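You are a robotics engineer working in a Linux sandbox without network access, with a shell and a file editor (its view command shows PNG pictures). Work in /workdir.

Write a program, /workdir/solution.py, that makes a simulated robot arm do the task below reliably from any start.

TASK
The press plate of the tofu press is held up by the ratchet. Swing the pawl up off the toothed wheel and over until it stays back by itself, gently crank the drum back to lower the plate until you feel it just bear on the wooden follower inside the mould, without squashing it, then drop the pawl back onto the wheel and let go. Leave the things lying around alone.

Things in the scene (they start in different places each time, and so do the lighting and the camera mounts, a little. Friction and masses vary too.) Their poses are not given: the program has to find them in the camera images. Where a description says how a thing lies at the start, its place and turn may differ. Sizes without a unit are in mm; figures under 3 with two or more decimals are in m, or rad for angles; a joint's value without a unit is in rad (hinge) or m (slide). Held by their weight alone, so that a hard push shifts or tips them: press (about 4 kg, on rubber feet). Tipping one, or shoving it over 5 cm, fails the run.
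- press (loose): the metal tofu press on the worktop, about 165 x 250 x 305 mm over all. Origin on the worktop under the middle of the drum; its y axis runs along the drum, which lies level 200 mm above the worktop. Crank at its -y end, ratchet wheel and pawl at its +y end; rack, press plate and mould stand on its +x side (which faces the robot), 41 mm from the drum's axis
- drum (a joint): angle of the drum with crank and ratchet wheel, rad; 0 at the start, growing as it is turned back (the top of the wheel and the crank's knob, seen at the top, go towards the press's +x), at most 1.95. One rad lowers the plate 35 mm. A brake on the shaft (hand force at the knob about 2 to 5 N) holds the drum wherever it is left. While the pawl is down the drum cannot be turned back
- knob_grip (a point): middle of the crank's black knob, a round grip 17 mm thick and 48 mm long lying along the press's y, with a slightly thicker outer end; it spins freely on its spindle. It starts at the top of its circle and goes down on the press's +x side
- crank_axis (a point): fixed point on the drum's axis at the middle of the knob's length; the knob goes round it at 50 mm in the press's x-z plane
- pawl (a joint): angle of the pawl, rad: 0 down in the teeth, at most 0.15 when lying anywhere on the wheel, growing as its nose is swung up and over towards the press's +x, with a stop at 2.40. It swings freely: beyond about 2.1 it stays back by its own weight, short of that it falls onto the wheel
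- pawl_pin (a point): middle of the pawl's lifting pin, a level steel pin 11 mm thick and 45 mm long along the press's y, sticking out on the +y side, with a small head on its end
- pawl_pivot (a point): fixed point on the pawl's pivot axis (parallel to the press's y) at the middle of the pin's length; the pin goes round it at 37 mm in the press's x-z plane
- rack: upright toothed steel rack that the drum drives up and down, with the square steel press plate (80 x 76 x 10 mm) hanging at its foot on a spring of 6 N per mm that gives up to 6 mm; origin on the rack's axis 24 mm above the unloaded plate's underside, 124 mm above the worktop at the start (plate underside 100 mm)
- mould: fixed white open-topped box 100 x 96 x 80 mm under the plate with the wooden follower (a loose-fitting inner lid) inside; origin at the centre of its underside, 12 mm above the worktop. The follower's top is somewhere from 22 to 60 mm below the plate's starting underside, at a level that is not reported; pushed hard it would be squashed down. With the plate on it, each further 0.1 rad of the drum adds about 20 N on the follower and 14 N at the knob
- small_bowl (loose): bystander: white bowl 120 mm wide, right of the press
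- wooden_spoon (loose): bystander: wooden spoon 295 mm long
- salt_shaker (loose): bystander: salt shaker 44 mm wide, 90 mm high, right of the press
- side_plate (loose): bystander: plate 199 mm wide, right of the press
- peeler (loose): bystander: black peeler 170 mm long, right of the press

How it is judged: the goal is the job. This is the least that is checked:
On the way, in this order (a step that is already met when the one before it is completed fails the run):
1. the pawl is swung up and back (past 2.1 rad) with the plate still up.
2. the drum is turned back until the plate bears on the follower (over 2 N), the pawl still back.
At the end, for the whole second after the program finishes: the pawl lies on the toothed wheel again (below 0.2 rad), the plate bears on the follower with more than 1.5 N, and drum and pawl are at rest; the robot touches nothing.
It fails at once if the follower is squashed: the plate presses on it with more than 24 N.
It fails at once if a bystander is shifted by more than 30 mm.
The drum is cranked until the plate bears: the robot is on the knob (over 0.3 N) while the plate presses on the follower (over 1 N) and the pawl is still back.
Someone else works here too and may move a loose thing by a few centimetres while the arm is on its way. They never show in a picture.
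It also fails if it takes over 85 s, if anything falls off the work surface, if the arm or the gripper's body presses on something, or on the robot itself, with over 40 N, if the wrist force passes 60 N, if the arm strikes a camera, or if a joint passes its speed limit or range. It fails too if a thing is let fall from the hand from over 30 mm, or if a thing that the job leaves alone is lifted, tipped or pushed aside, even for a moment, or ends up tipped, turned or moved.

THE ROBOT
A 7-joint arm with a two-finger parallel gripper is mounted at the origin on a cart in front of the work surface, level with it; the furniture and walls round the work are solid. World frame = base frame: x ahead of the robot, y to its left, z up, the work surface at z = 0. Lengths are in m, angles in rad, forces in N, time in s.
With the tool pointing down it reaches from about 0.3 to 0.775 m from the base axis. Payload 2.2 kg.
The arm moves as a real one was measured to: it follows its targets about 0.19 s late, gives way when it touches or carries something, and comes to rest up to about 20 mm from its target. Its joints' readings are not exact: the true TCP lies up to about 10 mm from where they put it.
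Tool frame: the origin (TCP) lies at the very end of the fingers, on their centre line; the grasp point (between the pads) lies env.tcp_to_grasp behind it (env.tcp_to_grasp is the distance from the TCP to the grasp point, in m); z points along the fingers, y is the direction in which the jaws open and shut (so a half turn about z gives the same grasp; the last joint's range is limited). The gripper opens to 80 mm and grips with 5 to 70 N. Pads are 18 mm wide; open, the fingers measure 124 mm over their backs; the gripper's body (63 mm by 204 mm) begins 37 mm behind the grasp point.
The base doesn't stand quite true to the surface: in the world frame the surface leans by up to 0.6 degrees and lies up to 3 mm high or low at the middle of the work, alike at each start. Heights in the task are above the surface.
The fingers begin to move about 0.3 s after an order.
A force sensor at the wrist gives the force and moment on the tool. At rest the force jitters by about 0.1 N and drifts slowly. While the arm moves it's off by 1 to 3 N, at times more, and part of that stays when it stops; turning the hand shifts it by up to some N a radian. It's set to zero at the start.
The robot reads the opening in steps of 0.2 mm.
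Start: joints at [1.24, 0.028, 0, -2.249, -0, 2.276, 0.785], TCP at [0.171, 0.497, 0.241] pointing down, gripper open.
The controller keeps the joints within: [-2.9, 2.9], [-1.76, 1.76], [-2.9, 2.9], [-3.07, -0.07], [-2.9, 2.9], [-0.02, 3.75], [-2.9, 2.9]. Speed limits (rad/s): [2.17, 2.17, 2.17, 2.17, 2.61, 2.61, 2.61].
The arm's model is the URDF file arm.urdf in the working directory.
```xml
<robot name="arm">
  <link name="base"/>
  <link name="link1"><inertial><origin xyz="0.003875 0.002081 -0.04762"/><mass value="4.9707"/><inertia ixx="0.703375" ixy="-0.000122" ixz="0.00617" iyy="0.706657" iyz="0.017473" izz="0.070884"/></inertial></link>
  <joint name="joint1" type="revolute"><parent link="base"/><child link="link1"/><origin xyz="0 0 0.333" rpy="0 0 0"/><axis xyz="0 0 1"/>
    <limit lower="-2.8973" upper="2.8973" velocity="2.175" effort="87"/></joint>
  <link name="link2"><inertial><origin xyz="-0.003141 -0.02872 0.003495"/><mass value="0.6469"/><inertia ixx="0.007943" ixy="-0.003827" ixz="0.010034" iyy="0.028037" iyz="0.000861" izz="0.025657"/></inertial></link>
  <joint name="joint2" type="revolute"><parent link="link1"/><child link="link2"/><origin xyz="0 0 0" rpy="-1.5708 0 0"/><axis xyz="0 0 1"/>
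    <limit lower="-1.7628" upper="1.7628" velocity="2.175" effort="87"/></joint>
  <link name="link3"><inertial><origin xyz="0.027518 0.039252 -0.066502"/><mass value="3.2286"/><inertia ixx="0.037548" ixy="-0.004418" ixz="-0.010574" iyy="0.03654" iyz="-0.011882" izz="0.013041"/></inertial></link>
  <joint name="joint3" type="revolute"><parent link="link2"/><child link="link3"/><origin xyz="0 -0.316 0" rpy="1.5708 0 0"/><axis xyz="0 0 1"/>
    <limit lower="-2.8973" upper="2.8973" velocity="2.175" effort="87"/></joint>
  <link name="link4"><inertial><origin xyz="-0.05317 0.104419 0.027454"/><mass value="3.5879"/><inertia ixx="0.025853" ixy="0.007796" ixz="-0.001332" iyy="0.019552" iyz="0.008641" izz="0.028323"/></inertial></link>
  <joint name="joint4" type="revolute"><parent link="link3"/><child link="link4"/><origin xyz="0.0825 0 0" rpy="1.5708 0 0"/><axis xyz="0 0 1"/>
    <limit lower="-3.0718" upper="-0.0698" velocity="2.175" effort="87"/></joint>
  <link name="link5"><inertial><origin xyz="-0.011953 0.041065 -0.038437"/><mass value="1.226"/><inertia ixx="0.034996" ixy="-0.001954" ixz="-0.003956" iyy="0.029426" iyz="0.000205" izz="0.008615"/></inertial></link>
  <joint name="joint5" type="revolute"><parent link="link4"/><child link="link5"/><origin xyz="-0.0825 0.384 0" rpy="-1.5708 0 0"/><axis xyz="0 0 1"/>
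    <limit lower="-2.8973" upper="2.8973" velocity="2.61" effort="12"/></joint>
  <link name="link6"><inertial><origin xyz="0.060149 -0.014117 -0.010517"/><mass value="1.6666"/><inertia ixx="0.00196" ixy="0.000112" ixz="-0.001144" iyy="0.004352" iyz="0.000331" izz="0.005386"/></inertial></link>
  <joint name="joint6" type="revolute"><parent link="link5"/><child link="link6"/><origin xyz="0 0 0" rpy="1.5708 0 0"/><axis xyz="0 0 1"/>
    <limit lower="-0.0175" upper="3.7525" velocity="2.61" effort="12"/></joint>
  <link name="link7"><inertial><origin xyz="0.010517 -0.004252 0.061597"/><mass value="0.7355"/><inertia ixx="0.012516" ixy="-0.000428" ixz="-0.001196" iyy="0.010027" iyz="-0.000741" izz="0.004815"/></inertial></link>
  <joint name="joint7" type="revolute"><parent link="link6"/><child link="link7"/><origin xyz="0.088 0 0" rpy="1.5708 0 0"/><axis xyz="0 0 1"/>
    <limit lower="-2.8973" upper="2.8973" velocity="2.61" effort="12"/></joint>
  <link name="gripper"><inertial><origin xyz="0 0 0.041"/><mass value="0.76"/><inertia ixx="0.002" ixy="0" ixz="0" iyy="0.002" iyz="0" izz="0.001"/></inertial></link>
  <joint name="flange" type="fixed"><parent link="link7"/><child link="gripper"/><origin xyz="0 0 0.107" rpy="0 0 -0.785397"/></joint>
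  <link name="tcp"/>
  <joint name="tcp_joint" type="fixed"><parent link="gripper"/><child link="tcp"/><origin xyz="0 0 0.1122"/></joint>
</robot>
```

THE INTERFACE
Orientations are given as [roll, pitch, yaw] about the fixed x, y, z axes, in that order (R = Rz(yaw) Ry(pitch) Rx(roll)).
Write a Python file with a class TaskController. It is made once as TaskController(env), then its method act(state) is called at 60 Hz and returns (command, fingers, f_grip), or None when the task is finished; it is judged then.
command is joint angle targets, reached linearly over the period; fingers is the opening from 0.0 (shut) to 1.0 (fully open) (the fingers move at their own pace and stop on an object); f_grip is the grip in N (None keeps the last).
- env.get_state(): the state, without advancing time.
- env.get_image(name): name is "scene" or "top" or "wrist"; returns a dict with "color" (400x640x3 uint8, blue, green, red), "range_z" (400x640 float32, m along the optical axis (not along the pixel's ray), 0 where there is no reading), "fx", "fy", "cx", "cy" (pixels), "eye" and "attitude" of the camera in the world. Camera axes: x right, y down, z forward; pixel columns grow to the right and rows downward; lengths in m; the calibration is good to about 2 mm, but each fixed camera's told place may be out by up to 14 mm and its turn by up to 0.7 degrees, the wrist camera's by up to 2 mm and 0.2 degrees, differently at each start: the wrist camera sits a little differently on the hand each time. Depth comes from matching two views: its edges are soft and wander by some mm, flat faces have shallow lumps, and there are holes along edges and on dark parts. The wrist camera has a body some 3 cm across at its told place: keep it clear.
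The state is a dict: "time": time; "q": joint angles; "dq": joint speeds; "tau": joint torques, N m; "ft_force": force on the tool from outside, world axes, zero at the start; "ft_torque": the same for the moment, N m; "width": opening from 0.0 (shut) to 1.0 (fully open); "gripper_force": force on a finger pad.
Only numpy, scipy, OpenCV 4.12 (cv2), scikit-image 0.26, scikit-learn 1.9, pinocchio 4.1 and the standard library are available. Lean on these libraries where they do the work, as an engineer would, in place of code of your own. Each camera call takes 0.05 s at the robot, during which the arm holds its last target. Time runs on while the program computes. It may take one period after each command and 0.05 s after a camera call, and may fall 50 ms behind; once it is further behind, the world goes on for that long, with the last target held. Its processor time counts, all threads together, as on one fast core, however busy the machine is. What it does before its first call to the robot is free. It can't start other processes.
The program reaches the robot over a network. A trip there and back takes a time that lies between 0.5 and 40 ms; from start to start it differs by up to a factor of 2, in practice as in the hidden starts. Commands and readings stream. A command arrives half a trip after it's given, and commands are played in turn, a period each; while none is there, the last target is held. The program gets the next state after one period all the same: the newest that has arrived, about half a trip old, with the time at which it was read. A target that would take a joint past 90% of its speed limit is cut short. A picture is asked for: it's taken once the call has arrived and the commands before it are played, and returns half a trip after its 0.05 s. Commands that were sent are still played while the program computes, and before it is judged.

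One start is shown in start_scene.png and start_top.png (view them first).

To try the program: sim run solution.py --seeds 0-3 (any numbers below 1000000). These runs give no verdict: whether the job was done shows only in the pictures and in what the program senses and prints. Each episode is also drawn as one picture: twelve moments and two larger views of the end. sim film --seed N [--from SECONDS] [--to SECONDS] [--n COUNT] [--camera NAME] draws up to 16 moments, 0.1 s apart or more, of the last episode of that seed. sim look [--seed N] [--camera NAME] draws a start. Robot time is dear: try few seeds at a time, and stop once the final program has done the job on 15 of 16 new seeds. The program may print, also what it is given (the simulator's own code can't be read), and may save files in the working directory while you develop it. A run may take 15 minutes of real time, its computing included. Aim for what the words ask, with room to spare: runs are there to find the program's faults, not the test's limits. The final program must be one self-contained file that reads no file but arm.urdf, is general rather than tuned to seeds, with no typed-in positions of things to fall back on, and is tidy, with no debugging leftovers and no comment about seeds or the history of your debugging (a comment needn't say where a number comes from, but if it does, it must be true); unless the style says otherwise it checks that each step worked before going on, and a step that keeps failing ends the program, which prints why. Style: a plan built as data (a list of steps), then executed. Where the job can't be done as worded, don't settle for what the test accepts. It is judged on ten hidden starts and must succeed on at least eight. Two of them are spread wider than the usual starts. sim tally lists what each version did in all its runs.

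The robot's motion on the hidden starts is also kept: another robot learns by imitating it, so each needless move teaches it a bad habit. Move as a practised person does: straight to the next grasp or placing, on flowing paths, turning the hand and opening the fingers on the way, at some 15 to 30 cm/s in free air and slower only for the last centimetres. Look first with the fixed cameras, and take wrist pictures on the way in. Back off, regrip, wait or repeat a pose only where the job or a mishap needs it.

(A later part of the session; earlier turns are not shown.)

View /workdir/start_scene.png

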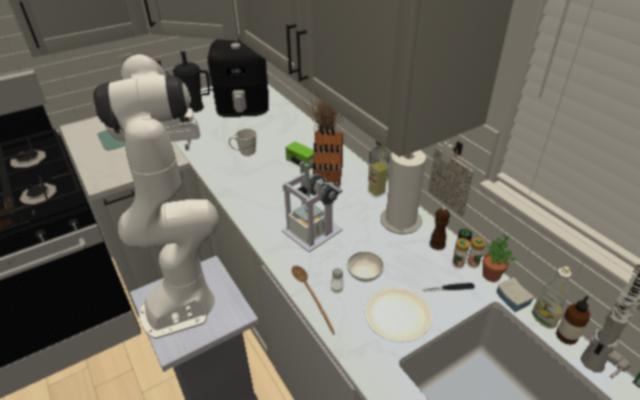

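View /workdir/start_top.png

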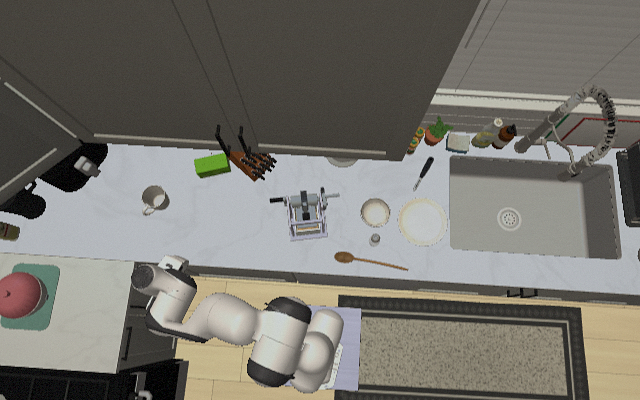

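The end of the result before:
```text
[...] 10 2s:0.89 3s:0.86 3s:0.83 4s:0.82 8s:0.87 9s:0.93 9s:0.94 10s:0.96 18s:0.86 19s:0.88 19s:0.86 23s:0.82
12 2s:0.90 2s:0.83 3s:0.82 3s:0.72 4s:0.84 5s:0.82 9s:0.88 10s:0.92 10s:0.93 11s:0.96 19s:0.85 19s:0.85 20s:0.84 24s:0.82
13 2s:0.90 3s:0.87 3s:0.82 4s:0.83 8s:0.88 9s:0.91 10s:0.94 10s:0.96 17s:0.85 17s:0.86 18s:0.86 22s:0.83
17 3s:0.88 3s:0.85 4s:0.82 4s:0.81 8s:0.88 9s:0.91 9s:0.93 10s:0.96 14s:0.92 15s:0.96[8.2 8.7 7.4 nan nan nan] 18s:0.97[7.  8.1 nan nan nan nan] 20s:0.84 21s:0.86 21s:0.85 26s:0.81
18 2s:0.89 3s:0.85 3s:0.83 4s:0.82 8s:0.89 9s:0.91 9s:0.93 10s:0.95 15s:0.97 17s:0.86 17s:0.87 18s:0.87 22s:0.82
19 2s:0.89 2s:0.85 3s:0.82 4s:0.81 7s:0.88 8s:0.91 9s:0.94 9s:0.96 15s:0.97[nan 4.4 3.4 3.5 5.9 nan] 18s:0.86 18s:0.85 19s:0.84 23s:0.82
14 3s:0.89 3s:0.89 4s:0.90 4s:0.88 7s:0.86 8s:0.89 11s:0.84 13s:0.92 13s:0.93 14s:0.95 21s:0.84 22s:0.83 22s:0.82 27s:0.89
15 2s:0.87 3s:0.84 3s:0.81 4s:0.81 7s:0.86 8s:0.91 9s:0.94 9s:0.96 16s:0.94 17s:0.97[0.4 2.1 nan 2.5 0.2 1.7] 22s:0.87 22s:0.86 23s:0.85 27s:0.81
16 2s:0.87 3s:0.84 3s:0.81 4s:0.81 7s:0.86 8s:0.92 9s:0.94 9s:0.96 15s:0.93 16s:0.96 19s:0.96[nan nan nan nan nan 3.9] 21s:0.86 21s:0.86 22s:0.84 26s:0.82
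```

```bash
cd /workdir && cat solution.py
```

```bash
cd /workdir && sim tally | tail -30
```

```text
"""Tofu press: swing the pawl back, crank the plate onto the follower, drop the pawl again.

The job is the list PLAN, which TaskController runs step by step. The press is found by fitting
a model of boxes and cylinders to depth pictures: roughly with a fixed camera, then closely with
the wrist camera on the way in to each grasp. The follower is found by feel.
"""
from collections import Counter, deque
from dataclasses import dataclass, field

import cv2
import numpy as np
import pinocchio as pin
from scipy import ndimage
from scipy.interpolate import BSpline, CubicHermiteSpline, CubicSpline
from scipy.spatial import cKDTree
from scipy.spatial.transform import Rotation

PERIOD = 1 / 60
MAX_OPENING = 0.080
ARM_FRONT = 0.31            # at the start, what the fixed cameras see beyond this x is not the arm
FINGER_RANGE, FINGER_ROW = 0.125, 290       # in wrist pictures the fingers are nearer and lower than this

# ---------------------------------------------------------------------------------------------
# The press, in its own frame

# Shapes in mm, measured in wrist pictures. Boxes: x0, x1, y0, y1, z0, z1.
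BOXES = (
    (-20, 96, -63, -57, 198, 220), (-20, 96, 57, 63, 198, 220),    # side rails
    (-18, 18, -63, -57, 110, 200), (-18, 18, 57, 63, 110, 200),    # rear legs
    (71, 91, -63, -57, 110, 200), (71, 91, 57, 63, 110, 200),      # front legs
    (79, 88, -57, 57, 205, 220),                                   # cross bar
    (50, 79, -12, 12, 200, 218),                                   # rack guide
    (35, 46, -6, 6, 130, 304),                                     # rack
    (29.5, 51, 57, 63, 220, 272.5),                                # pawl post
)
# Cylinders along y: x, z, radius, y0, y1.
CYLINDERS = (
    (0, 200, 22, -46, 46),                                         # drum
    (0, 200, 35, -10, 10),                                         # pinion
    (0, 200, 36, 65, 75),                                          # ratchet wheel
    (39.5, 262.3, 9, 64, 76),                                      # pawl hub
)
CRANK_FACE = -0.068         # beyond this y lies the crank, which is not in the model
PRESS_MIDDLE = np.array([0.03, 0.0, 0.22])
TRAVEL_HEIGHT = 0.36        # fingertips pass over the rack and the raised pawl at this height


@dataclass(frozen=True)
class Handle:
    """A round grip that lies along the press's y and goes round an axis parallel to it."""
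    name: str
    axis: tuple             # point on that axis, at the place along y where the grip is held
    radius: float
    zero: float             # its direction at joint angle 0, from straight up towards +x
    travel: float           # range of the joint
    thickness: float
    lean: float             # the hand leans this far towards +y, to clear the frame and rack

    def point(self, angle):
        return self.axis + self.radius * self.outward(angle)

    def outward(self, angle):
        a = self.zero + angle
        return np.array([np.sin(a), 0.0, np.cos(a)])

    def tangent(self, angle):
        a = self.zero + angle
        return np.array([np.cos(a), 0.0, -np.sin(a)])

    def angle_at(self, point):
        x, _, z = point - self.axis
        return np.arctan2(x, z) - self.zero


PIN = Handle("pawl pin", (0.0395, 0.103, 0.2623), 0.037, -2.033, 2.40, 0.011, np.radians(20))
KNOB = Handle("crank knob", (0.0, -0.100, 0.200), 0.050, 0.0, 1.95, 0.017, np.radians(-12))

PAWL_DOWN = (-0.2, 0.25)
PAWL_BACK = (2.1, 2.7)
FOLLOWER_ANGLES = (0.022 / 0.035, 0.060 / 0.035)    # drum angles at which the plate may touch

# ---------------------------------------------------------------------------------------------
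# The plan


@dataclass(frozen=True)
class Step:
    name: str
    action: str             # method of TaskController
    args: dict = field(default_factory=dict)
    redo: str = ""          # the step to go back to if this one fails (default: itself)


# The pin has to turn between the pads, so it is held lightly. It rolls towards the fingertips as
# it is lifted and away from them as it is lowered, hence the two depths. The knob spins freely.
PLAN = [
    Step("find the press", "find_press"),

    Step("reach the lowered pawl", "reach", dict(handle=PIN, depth=0.015, grip=10.0)),
    Step("grip the lowered pawl", "grip", dict(handle=PIN), "reach the lowered pawl"),
    Step("swing the pawl back", "swing", dict(to=2.5, wide=0.006), "reach the lowered pawl"),
    Step("let go of the raised pawl", "release", dict(handle=PIN)),

    Step("reach the knob", "reach",
         dict(handle=KNOB, depth=0.010, grip=30.0, pawl=(PAWL_BACK, "reach the lowered pawl"))),
    Step("grip the knob", "grip", dict(handle=KNOB), "reach the knob"),
    Step("crank until the plate bears", "crank", dict(rate=0.4, rise=4.5), "reach the knob"),
    Step("let go of the knob", "release", dict(handle=KNOB)),

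    Step("reach the raised pawl", "reach",
         dict(handle=PIN, depth=0.009, grip=5.0, pawl=(PAWL_BACK, "reach the lowered pawl"))),
    Step("grip the raised pawl", "grip", dict(handle=PIN), "reach the raised pawl"),
    Step("lower the pawl", "swing", dict(to=0.25, wide=-0.003), "withdraw"),
    Step("let go of the lowered pawl", "release", dict(handle=PIN)),

    Step("withdraw", "withdraw", dict(pawl=(PAWL_DOWN, "reach the raised pawl"))),
]
MAX_TRIES = 3


class StepFailed(Exception):
    def __init__(self, why, redo=""):
        super().__init__(why)
        self.redo = redo


# ---------------------------------------------------------------------------------------------
# Seeing


def to_local(pose, points):
    return (points - pose.translation) @ pose.rotation


def level_move(before, after, point):
    """The horizontal move of a point of the press between two of its poses."""
    return (after.act(point) - before.act(point)) * (1, 1, 0)


def point_cloud(image, stride):
    """World points of a depth picture, without its soft edges and without the robot's fingers."""
    depth = image["range_z"]
    kernel = np.ones((3, 3), np.uint8)
    step = cv2.dilate(depth, kernel) - cv2.erode(np.where(depth > 0, depth, np.float32(9)), kernel)
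    good = (depth > 0) & (step < 0.03 * depth)
    good[FINGER_ROW:] &= depth[FINGER_ROW:] > FINGER_RANGE
    rows, cols = np.nonzero(good[::stride, ::stride])
    rows, cols = rows * stride, cols * stride
    z = depth[rows, cols]
    points = np.c_[(cols - image["cx"]) / image["fx"] * z, (rows - image["cy"]) / image["fy"] * z, z]
    return Rotation.from_euler("xyz", image["attitude"]).apply(points) + image["eye"]


def thin(points, count):
    return points[np.linspace(0, len(points) - 1, min(count, len(points))).astype(int)]


def worktop_height(points):
    near = points[np.abs(points[:, 2]) < 0.035, 2]
    return np.median(near) if len(near) else 0.0


def sample_surfaces(boxes, cylinders, spacing=2.0):
    """Points (m) and outward normals on shapes given in mm."""
    def span(a, b):
        edges = np.linspace(a, b, int(np.ceil((b - a) / spacing)) + 1)
        return (edges[1:] + edges[:-1]) / 2

    def grid(*axes):
        return np.stack(np.meshgrid(*axes), -1).reshape(-1, len(axes))

    points, normals = [], []
    for box in boxes:
        limits = np.reshape(box, (3, 2))
        for axis in range(3):
            for side, sign in enumerate((-1, 1)):
                face = grid(*[[limits[i, side]] if i == axis else span(*limits[i]) for i in range(3)])
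                points.append(face)
                normals.append(np.tile(sign * np.eye(3)[axis], (len(face), 1)))
    for x, z, radius, y0, y1 in cylinders:
        arc, y = grid(span(0, 2 * np.pi * radius), span(y0, y1)).T
        out = np.c_[np.sin(arc / radius), 0 * arc, np.cos(arc / radius)]
        points.append(np.c_[x + 0 * y, y, z + 0 * y] + radius * out)
        normals.append(out)
        for end, sign in ((y0, -1), (y1, 1)):
            disc = grid(span(-radius, radius), [0], span(-radius, radius))
            disc = disc[np.linalg.norm(disc, axis=1) < radius]
            points.append(disc + (x, end, z))
            normals.append(np.tile((0, sign, 0), (len(disc), 1)))
    return np.vstack(points) / 1000, np.vstack(normals)


class PressModel:
    """Fits the upper part of the press to point clouds."""
    CELL = 0.004
    LOW = np.array([-0.16, -0.24, 0.08])
    HIGH = np.array([0.22, 0.24, 0.36])

    def __init__(self):
        self.points, self.normals = sample_surfaces(BOXES, CYLINDERS)
        empty = np.ones(np.round((self.HIGH - self.LOW) / self.CELL).astype(int), bool)
        empty[tuple(((self.points - self.LOW) / self.CELL).astype(int).T)] = False
        distance = ndimage.distance_transform_edt(empty) * self.CELL
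        self.nearness = np.exp(-0.5 * (distance / 0.006) ** 2).astype(np.float32)

    def search(self, points, middle, height, yaws, reach):
        """Best upright pose whose PRESS_MIDDLE is within reach of middle, and its score."""
        cells = int(reach / self.CELL)
        steps = np.arange(-cells, cells + 1, 2)
        shape = np.array(self.nearness.shape)
        best = (-1.0, None)
        for yaw in yaws:
            turn = pin.rpy.rpyToMatrix(0.0, 0.0, yaw)
            origin = np.r_[middle[:2] - (turn @ PRESS_MIDDLE)[:2], height]
            i, j, k = (((points - origin) @ turn - self.LOW) / self.CELL).astype(int).T
            i = np.clip(i - steps[:, None], 0, shape[0] - 1)
            j = np.clip(j - steps[:, None], 0, shape[1] - 1)
            scores = self.nearness[i[:, None], j[None], np.clip(k, 0, shape[2] - 1)].sum(-1)
            a, b = np.unravel_index(scores.argmax(), scores.shape)
            if scores[a, b] > best[0]:
                shift = turn @ np.array([steps[a], steps[b], 0]) * self.CELL
                best = (scores[a, b], pin.SE3(turn, origin + shift))
        return best[1], best[0] / len(points)

    def locate(self, cloud):
        """Rough pose of the press from a fixed camera's cloud, or None.

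        The model is tried where points at the height of its top lie thickest.
        """
        cloud = cloud[(np.hypot(cloud[:, 0], cloud[:, 1]) < 0.85) & (cloud[:, 0] > ARM_FRONT)]
        height = worktop_height(cloud)
        tall = cloud[np.abs(cloud[:, 2] - height - 0.245) < 0.065]
        untried, best = thin(tall, 400), (0.0, None)
        tree = cKDTree(tall[:, :2])
        for _ in range(3):
            if len(untried) == 0:
                break
            middle = untried[tree.query_ball_point(untried[:, :2], 0.07, return_length=True).argmax()]
            untried = untried[np.linalg.norm((untried - middle)[:, :2], axis=1) > 0.12]
            blob = tall[tree.query_ball_point(middle[:2], 0.11)]
            yaws = np.arctan2(-middle[1], -middle[0]) + np.radians(np.arange(-72, 73, 4))
            pose, score = self.search(thin(blob, 200), middle, height, yaws, 0.048)
            if len(blob) > 150 and score > 0.5 and score * len(blob) > best[0]:
                best = (score * len(blob), pose)
        return best[1]

    def refine(self, cloud, eye, guess):
        """Close pose of the press from a wrist cloud, or None if the picture doesn't settle it."""
        around = cloud[np.all(np.abs(to_local(guess, cloud) - PRESS_MIDDLE) < (0.14, 0.15, 0.09), axis=1)]
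        if len(around) < 600:
            return None
        yaws = pin.rpy.matrixToRpy(guess.rotation)[2] + np.radians(np.arange(-20, 21, 5))
        found, _ = self.search(thin(around, 200), guess.act(PRESS_MIDDLE), worktop_height(cloud), yaws, 0.064)
        seen = thin(around, 900)
        facing = np.einsum("ij,ij->i", found.actInv(eye) - self.points, self.normals) > 0
        tree = cKDTree(self.points[facing] - PRESS_MIDDLE, balanced_tree=False, compact_nodes=False)
        fits = [self.align(seen, tree, self.normals[facing], start) for start in (guess, found)]
        score, pose = max(fits, key=lambda fit: fit[0])
        upright = pose.rotation[2, 2] > np.cos(np.radians(5))
        return pose if score > 0.65 and upright else None

    @staticmethod
    def align(seen, tree, normals, pose):
        """Iterative closest point; returns the share of the points on the press that fit, and the pose."""
        about_middle = pin.SE3(np.eye(3), PRESS_MIDDLE)
        pose = pose * about_middle
        for gate in (0.014, 0.012, 0.010, 0.008, 0.006, 0.005, 0.004, 0.004, 0.004, 0.004):
            local = to_local(pose, seen)
            local = local[np.all(np.abs(local[:, :2]) < 0.08, axis=1) & (local[:, 1] > CRANK_FACE)]
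            distance, index = tree.query(local, distance_upper_bound=gate)
            matched = np.isfinite(distance)
            if matched.sum() < 150:
                return 0.0, pose
            point, normal = local[matched], normals[index[matched]]
            offset = point - tree.data[index[matched]]
            # Sideways offsets count only beyond the sampling distance, that is, past a face's edge.
            sideways = offset - normal * np.sum(offset * normal, axis=1, keepdims=True)
            offset -= sideways / np.maximum(np.linalg.norm(sideways, axis=1, keepdims=True) / 0.0014, 1)
            gap = np.linalg.norm(offset, axis=1) + 1e-9
            direction = offset / gap[:, None]
            weight = 1 / np.sqrt(1 + (2 * gap / gate) ** 2)
            rows = np.c_[direction, np.cross(point, direction)] * weight[:, None]
            pose = pose * pin.exp6(np.linalg.lstsq(rows, gap * weight, rcond=None)[0])
        return np.sum(np.exp(-0.5 * (gap / 0.002) ** 2)) / len(local), pose * about_middle.inverse()

    @staticmethod
    def handle_angle(cloud, pose, handle):
        """Joint angle at which the handle is seen, or None."""
        local = to_local(pose, cloud)
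        local = local[np.abs(local[:, 1] - handle.axis[1]) < 0.014]
        local = local[np.abs(np.hypot(*(local - handle.axis).T[::2]) - handle.radius) < handle.thickness]
        if len(local) < 15:
            return None
        angles = np.arange(-0.2, handle.travel + 0.2, 0.01)
        centres = np.array([handle.point(a)[::2] for a in angles])
        offset = thin(local, 150)[None, :, ::2] - centres[:, None]
        off_surface = np.linalg.norm(offset, axis=2) - handle.thickness / 2
        on_top = offset[..., 1] > -0.002
        scores = (np.exp(-0.5 * (off_surface / 0.0012) ** 2) * on_top).mean(axis=1)
        return angles[scores.argmax()] if scores.max() > 0.4 else None


# ---------------------------------------------------------------------------------------------
# Moving


class Arm:
    """Kinematics, and a servo that makes up for the arm's lag, friction and sag."""
    # How the arm's own controller responds, fitted to logged motion.
    JOINT_STIFFNESS = np.diag([40.0, 30, 50, 25, 35, 25, 10])
    JOINT_DAMPING = np.diag([4.0, 6, 5, 5, 3, 2, 1])
    HAND_STIFFNESS = np.diag([400.0, 400, 400, 15, 15, 15])
    HAND_DAMPING = np.diag([37.0, 37, 37, 2, 2, 2])
    FRICTION = np.array([0.83, 0.84, 0.62, 0.93, 0.71, 0.78, 0.44])
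    ROTOR_INERTIA = np.diag([0.15, 0.15, 0.15, 0.15, 0.04, 0.04, 0.04])
    DELAY = 0.10
< truncated lines 317-538 >
...            yield from self.free_hand()
                if failures[step.name] >= MAX_TRIES:
                    print(f"Stopping: '{step.name}' failed {MAX_TRIES} times.")
                    return
                index = names.index(failure.redo or step.redo or step.name)
        print("Done: the plate bears on the follower and the pawl is back on the wheel.")

    # Senses

    @property
    def force(self):
        return np.mean(self.forces, axis=0) - self.force_zero

    @property
    def width(self):
        return self.state["width"] * MAX_OPENING

    @property
    def hand(self):
        return self.arm.fk(self.state["q"])

    def photograph(self):
        """The cloud of a wrist picture, and the pose of the press in it or None."""
        image = self.env.get_image("wrist")
        cloud = point_cloud(image, 3)
        return cloud, self.model.refine(cloud, image["eye"], self.press)

    def look(self):
        """Update the press and its handles from a wrist picture; returns the handles seen or None."""
        cloud, press = self.photograph()
        if press is None:
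            return None
        self.press = press
        seen = {handle: self.model.handle_angle(cloud, press, handle) for handle in self.angles}
        seen = {handle: angle for handle, angle in seen.items() if angle is not None}
        self.angles.update(seen)
        return seen

    def glance(self, handle):
        """With the hand at a handle: how far the press has been moved, or None if that can't be seen.

        So close a picture tells little about height, so only a clear, level move counts.
        """
        _, press = self.photograph()
        if press is None:
            return None
        moved = level_move(self.press, press, handle.point(self.angles[handle]))
        if np.linalg.norm(moved) < 0.006:
            return np.zeros(3)
        self.press = pin.SE3(self.press.rotation, self.press.translation + moved)
        return moved

    def look_back(self, handle):
        """On leaving a handle, see how it was left. A moved press may have passed for the follower."""
        before = self.press
        self.look()
        moved = level_move(before, self.press, handle.point(self.angles[handle]))
        if handle is KNOB and np.linalg.norm(moved) > 0.010:
            raise StepFailed("the press has moved since the knob was gripped", "reach the knob")

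    def check_pawl(self, expected):
        (low, high), redo = expected
        if not low < self.angles[PIN] < high:
            raise StepFailed(f"the pawl is at {self.angles[PIN]:.2f} rad", redo)

    def check_hold(self, handle, spare=0.004):
        if not -0.004 < self.width - handle.thickness < spare:
            raise StepFailed(f"the {handle.name} is not in the fingers ({self.width * 1000:.1f} mm)")

    # Motions

    def move_to(self, pose):
        self.wanted = self.arm.ik(pose, self.wanted)

    def wait_for(self, condition, timeout):
        end = self.state["time"] + timeout
        while not condition() and self.state["time"] < end:
            yield
        return condition()

    def let_go(self):
        """Open the fingers; returns whether they came clear."""
        self.opening = self.OPENING
        opened = yield from self.wait_for(lambda: self.width > self.OPENING - 0.012, 1.5)
        self.holding = self.stalled = False
        return opened

    def free_hand(self):
        """After a failure: let go of what is held. Empty fingers stay shut, so as not to shove anything."""
        if self.opening == 0.0 and (yield from self.wait_for(lambda: self.width < 0.003, 0.15)):
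            self.holding = self.stalled = False
        else:
            yield from self.let_go()

    def path_to(self, handle, goal, again):
        """The way to a grasp: over the press, or only just clear of the handle for another try."""
        start = self.arm.fk(self.wanted)
        height = self.press.translation[2] + TRAVEL_HEIGHT
        if again:
            height = min(height, goal.translation[2] - 0.09 * goal.rotation[2, 2])
            rise, above = backed_off_to(start, height), backed_off_to(goal, height)
        else:
            rise = backed_off_to(start, height, self.tucks.get(self.last_handle, 0.0))
            above = backed_off_to(goal, height, self.tucks[handle])
        way_in = [above, backed_off(goal, self.STRAIGHT), goal.translation]
        if self.last_handle is None:
            clear, way_out = 0.0, [rise + 0.15 * (above - rise)]
        else:
            clear = min(self.STRAIGHT, np.linalg.norm(rise - start.translation) / 2)
            way_out = [backed_off(start, clear), rise]
        return Path(self.arm, self.wanted, way_out + way_in, goal.rotation, (clear, 0.07))

    def choose_approach(self, handle, obstacles):
        """The hand's tilt and tuck for a handle: small, unless furniture or a joint limit is close."""
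        options = []
        for tilt in np.radians(np.arange(5, 51, 5)):
            grasps = [grasp_pose(self.press, handle, a, tilt, 0.01) for a in (0.0, handle.travel)]
            q = self.arm.ik(grasps[0], self.wanted, 10)
            for tuck in (0.0, 0.04, 0.08):
                cost = abs(tilt - np.radians(15)) + 2 * tuck
                for grasp in grasps:
                    way_out = backed_off_to(grasp, TRAVEL_HEIGHT, tuck) - grasp.translation
                    for share in (0.0, 0.5, 1.0):
                        q = self.arm.ik(pin.SE3(grasp.rotation, grasp.translation + share * way_out), q, 2)
                        margin = np.min(np.minimum(q - self.arm.lower, self.arm.upper - q))
                        clearance = self.arm.clearance(q, obstacles)
                        cost += 20 * max(0.05 - clearance, 0) + 5 * max(0.2 - margin, 0)
                options.append((cost, tilt, tuck))
        return min(options)[1:]

    # Steps

    def find_press(self):
        for camera in ("top", "scene"):
            cloud = point_cloud(self.env.get_image(camera), 1)
            self.press = self.model.locate(cloud)
            if self.press is not None:
                break
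            yield
        else:
            raise StepFailed("no press in the fixed cameras' pictures")
        local = to_local(self.press, cloud)
        nearby = np.all(np.abs(local - (0, 0, 0.5)) < (0.5, 0.5, 0.35), axis=1) & (cloud[:, 0] > ARM_FRONT)
        own = np.all(np.abs(local - PRESS_MIDDLE) < (0.12, 0.17, 0.15), axis=1)
        obstacles = cKDTree(cloud[nearby & ~own][::2])
        for handle in self.angles:
            self.tilts[handle], self.tucks[handle] = self.choose_approach(handle, obstacles)
        yield

    def reach(self, handle, depth, grip, pawl=None):
        """One sweep up, across and down onto a handle, steered by wrist pictures.

        The fingers are told to close during the last millimetres.
        """
        def goal():
            return grasp_pose(self.press, handle, self.angles[handle], self.tilts[handle], depth)

        planned = goal()
        again = handle is self.last_handle and np.linalg.norm(planned.actInv(self.hand.translation)) < 0.14
        leaving = None if again else self.last_handle
        path = self.path_to(handle, planned, again)
        self.last_handle = handle
        pictures = [0.07, 0.002] if again else [0.12, 0.038, 0.002]    # distances short of the goal
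        if not (again or leaving):
            pictures.insert(0, 0.25)

        clock, pace, located = 0.0, 1.0, False
        shift = np.zeros((4, 6))    # the goal's latest displacement, then three stages of smoothing
        while True:
            gone = path.gone(clock)
            left = path.length - gone
            if pictures and gone > 0.01:
                self.opening = self.OPENING
            if leaving and gone > 0.075:
                self.look_back(leaving)
                leaving = None
            elif len(pictures) > 1 and left <= pictures[0]:
                pictures.pop(0)
                seen = self.look()
                located = located or handle in (seen or ())
                if len(pictures) == 1 and (seen is None or not located):
                    raise StepFailed(f"the wrist camera does not see the {handle.name}")
            elif pictures and left <= pictures[0]:
                # The fingers are now round the handle, and can follow it only a little sideways.
                pictures.pop(0)
                moved = self.glance(handle)
                lost = moved is None and not again
                if lost or (moved is not None and abs(moved @ planned.rotation[:, 1]) > 0.010):
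                    raise StepFailed("the press has moved")
            if pawl:
                self.check_pawl(pawl)

            latest = goal()
            shift[0] = np.r_[latest.translation - planned.translation,
                             pin.log3(latest.rotation @ planned.rotation.T)]
            for stage in (1, 2, 3):
                shift[stage] += 0.14 * (shift[stage - 1] - shift[stage])
            # After a big displacement the descent waits for the hand to line up again.
            pending = np.linalg.norm(shift[0, :3] - shift[3, :3])
            pace += 0.14 * ((pending < max(0.2 * left, 0.006)) - pace)
            clock += pace * PERIOD
            pose = path.pose(path.gone(clock))
            self.move_to(pin.SE3(pin.exp3(shift[3, 3:]) @ pose.rotation, pose.translation + shift[3, :3]))

            if left > 0.06:
                self.force_zero = np.mean(self.forces, axis=0)
            elif np.linalg.norm(self.force) > 8.0:
                raise StepFailed(f"bumped into something near the {handle.name}")
            if not pictures and clock > path.duration - self.FINGER_DELAY and pending < 0.002:
                self.opening, self.grip_force = 0.0, grip
                if clock > path.duration:
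                    return
            yield

    def grip(self, handle):
        yield from self.wait_for(lambda: self.width < handle.thickness + 0.012, 1.5)
        self.force_zero = np.mean(self.forces, axis=0)
        self.holding = True
        yield from self.wait_for(lambda: self.state["gripper_force"] > 0.9 * self.grip_force
                                 or self.width < handle.thickness / 2, 0.8)
        self.check_hold(handle, spare=0.002)    # any wider, and the fingers are on its thick end
        if np.linalg.norm(self.hand.translation - self.arm.fk(self.wanted).translation) > 0.007:
            raise StepFailed(f"the hand is not squarely on the {handle.name}")

    def swing(self, to, wide, duration=1.8):
        """Carry the pin round the pawl's pivot, allowing for its rolling along the pads.

        Near the wheel the hand runs up to wide outside the circle. Outside, it pulls the pawl
        squarely out of the teeth; inside, it makes the descending pin roll deeper into the fingers.
        """
        arc = Arc(self.press, PIN, self.angles[PIN], self.arm.fk(self.wanted), self.hand)
        first, clock = self.angles[PIN], 0.0
        while clock < duration:
            clock += PERIOD
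            aim = first + (to - first) * smoothstep(clock / duration)
            angle = self.angles[PIN] = arc.angle(self.hand)
            rolled = PIN.thickness / 2 * np.logaddexp(0, 5 * (abs(angle - first) - self.ROLL_ONSET)) / 5
            arc.slide = -np.sign(to - first) * rolled
            self.move_to(arc.pull(angle, aim, wide * np.sin(np.pi * np.clip(aim / 1.3, 0, 1)) ** 2))
            self.check_hold(PIN)
            force = np.linalg.norm(self.force)
            if to < first and angle < to + 0.35 and force > 7.0:
                break       # felt the wheel
            if force > self.MAX_FORCE:
                raise StepFailed("the pawl does not swing freely")
            if clock > duration - self.FINGER_DELAY / 2 and abs(angle - to) < 0.3:
                self.opening = self.OPENING
            yield
        if not (yield from self.wait_for(lambda: abs(arc.angle(self.hand) - to) < 0.35, 0.3)):
            raise StepFailed("the pawl did not come all the way")
        self.angles[PIN] = min(arc.angle(self.hand), PIN.travel)

    def crank(self, rate, rise):
        """Turn the drum back until it stalls with rise N more on the knob than the brake takes."""
        arc = Arc(self.press, KNOB, self.angles[KNOB], self.arm.fk(self.wanted), self.hand)
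        first = aim = self.angles[KNOB]
        speed, usual_lag, felt = 0.0, 0.0, []

        def turn(speed):
            """Advance the aim; returns the drum's angle and the push on the knob."""
            nonlocal aim
            self.check_hold(KNOB)
            angle = self.angles[KNOB] = arc.angle(self.hand)
            aim += speed * PERIOD
            self.move_to(arc.pull(angle, aim))
            return angle, -self.force @ self.press.rotation @ KNOB.tangent(angle)

        while True:
            speed = min(speed + 2.0 * PERIOD, rate)
            angle, push = turn(speed)
            felt.append((angle, push, aim - angle))
            running = [row for row in felt if max(angle - 0.35, first + 0.08) < row[0] < angle - 0.08]
            if len(running) > 10:
                _, self.brake, usual_lag = np.median(running, axis=0)
            if angle < FOLLOWER_ANGLES[0] - 0.12:
                if push > self.MAX_BRAKE + rise:
                    raise StepFailed("the drum is blocked with the plate still up", "reach the lowered pawl")
            elif push > self.brake + rise and aim - angle > usual_lag + 0.06:
                break
            if angle > FOLLOWER_ANGLES[1] + 0.15 or aim - angle > 0.65:
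                raise StepFailed("the follower was not felt")
            yield
        bearing, load = angle, push

        # Hand the load over to the brake gradually, so the drum doesn't spring back on release.
        self.stalled = True
        while push > 2.5 and aim > angle - 0.15:
            yield
            angle, push = turn(-min(0.13 * push, 1.0))
        if angle < bearing - 0.04:
            raise StepFailed("the drum ran back")
        print(f"The plate bears at {bearing:.2f} rad: {load:.1f} N on the knob, "
              f"the brake taking {self.brake:.1f} N.")

    def release(self, handle):
        if not (yield from self.let_go()):
            raise StepFailed(f"the fingers did not come off the {handle.name}")

    def withdraw(self, pawl):
        """Back straight off the pin and see that the pawl lies on the wheel."""
        start = self.arm.fk(self.wanted)
        height = self.press.translation[2] + PIN.axis[2] + 0.04
        end = backed_off_to(start, max(height, start.translation[2] + 0.005))
        path = Path(self.arm, self.wanted, [(start.translation + end) / 2, end], start.rotation)
        clock = 0.0
        while clock < path.duration:
            clock += PERIOD
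            self.move_to(path.pose(path.gone(clock)))
            yield
        if PIN not in (self.look() or ()):
            raise StepFailed("the wrist camera does not see the pawl")
        self.check_pawl(pawl)
```

```text
versions 1-2: 9 runs
version 3, dev/trial.py: 1 runs, on seeds 0; peak wrist force 10 N, highest fall 0 mm, largest shift of a thing to be left alone 0 mm
version 4, dev/trial.py: 1 runs, on seeds 2; peak wrist force 12 N, highest fall 0 mm, largest shift of a thing to be left alone 0 mm
version 5, dev/trial.py: 1 runs, on seeds 1; peak wrist force 24 N, highest fall 0 mm, largest shift of a thing to be left alone 0 mm
version 6, dev/trial.py: 1 runs, on seeds 1; peak wrist force 16 N, highest fall 0 mm, largest shift of a thing to be left alone 0 mm
version 7, dev/trial.py: 6 runs, on seeds 3-8; peak wrist force 16 N, highest fall 0 mm, largest shift of a thing to be left alone 0 mm
version 8, dev/trial.py: 3 runs, on seeds 3-5; peak wrist force 12 N, highest fall 0 mm, largest shift of a thing to be left alone 0 mm
version 9, solution.py: 8 runs, on seeds 100-107; peak wrist force 17 N, highest fall 0 mm, largest shift of a thing to be left alone 0 mm
version 10, dev/trial.py: 2 runs, on seeds 102-103; peak wrist force 17 N, highest fall 0 mm, largest shift of a thing to be left alone 0 mm
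version 11, solution.py: 16 runs, on seeds 200-215; peak wrist force 18 N, highest fall 0 mm, largest shift of a thing to be left alone 0 mm
version 12, dev/trial.py: 1 runs, on seeds 210; peak wrist force 12 N, highest fall 0 mm, largest shift of a thing to be left alone 0 mm
version 13, dev/trial.py: 4 runs, on seeds 103,204,210,214; peak wrist force 17 N, highest fall 0 mm, largest shift of a thing to be left alone 0 mm
version 14, dev/trial.py: 2 runs, on seeds 203,214; peak wrist force 16 N, highest fall 0 mm, largest shift of a thing to be left alone 0 mm
The program as it stands hasn't run.
```

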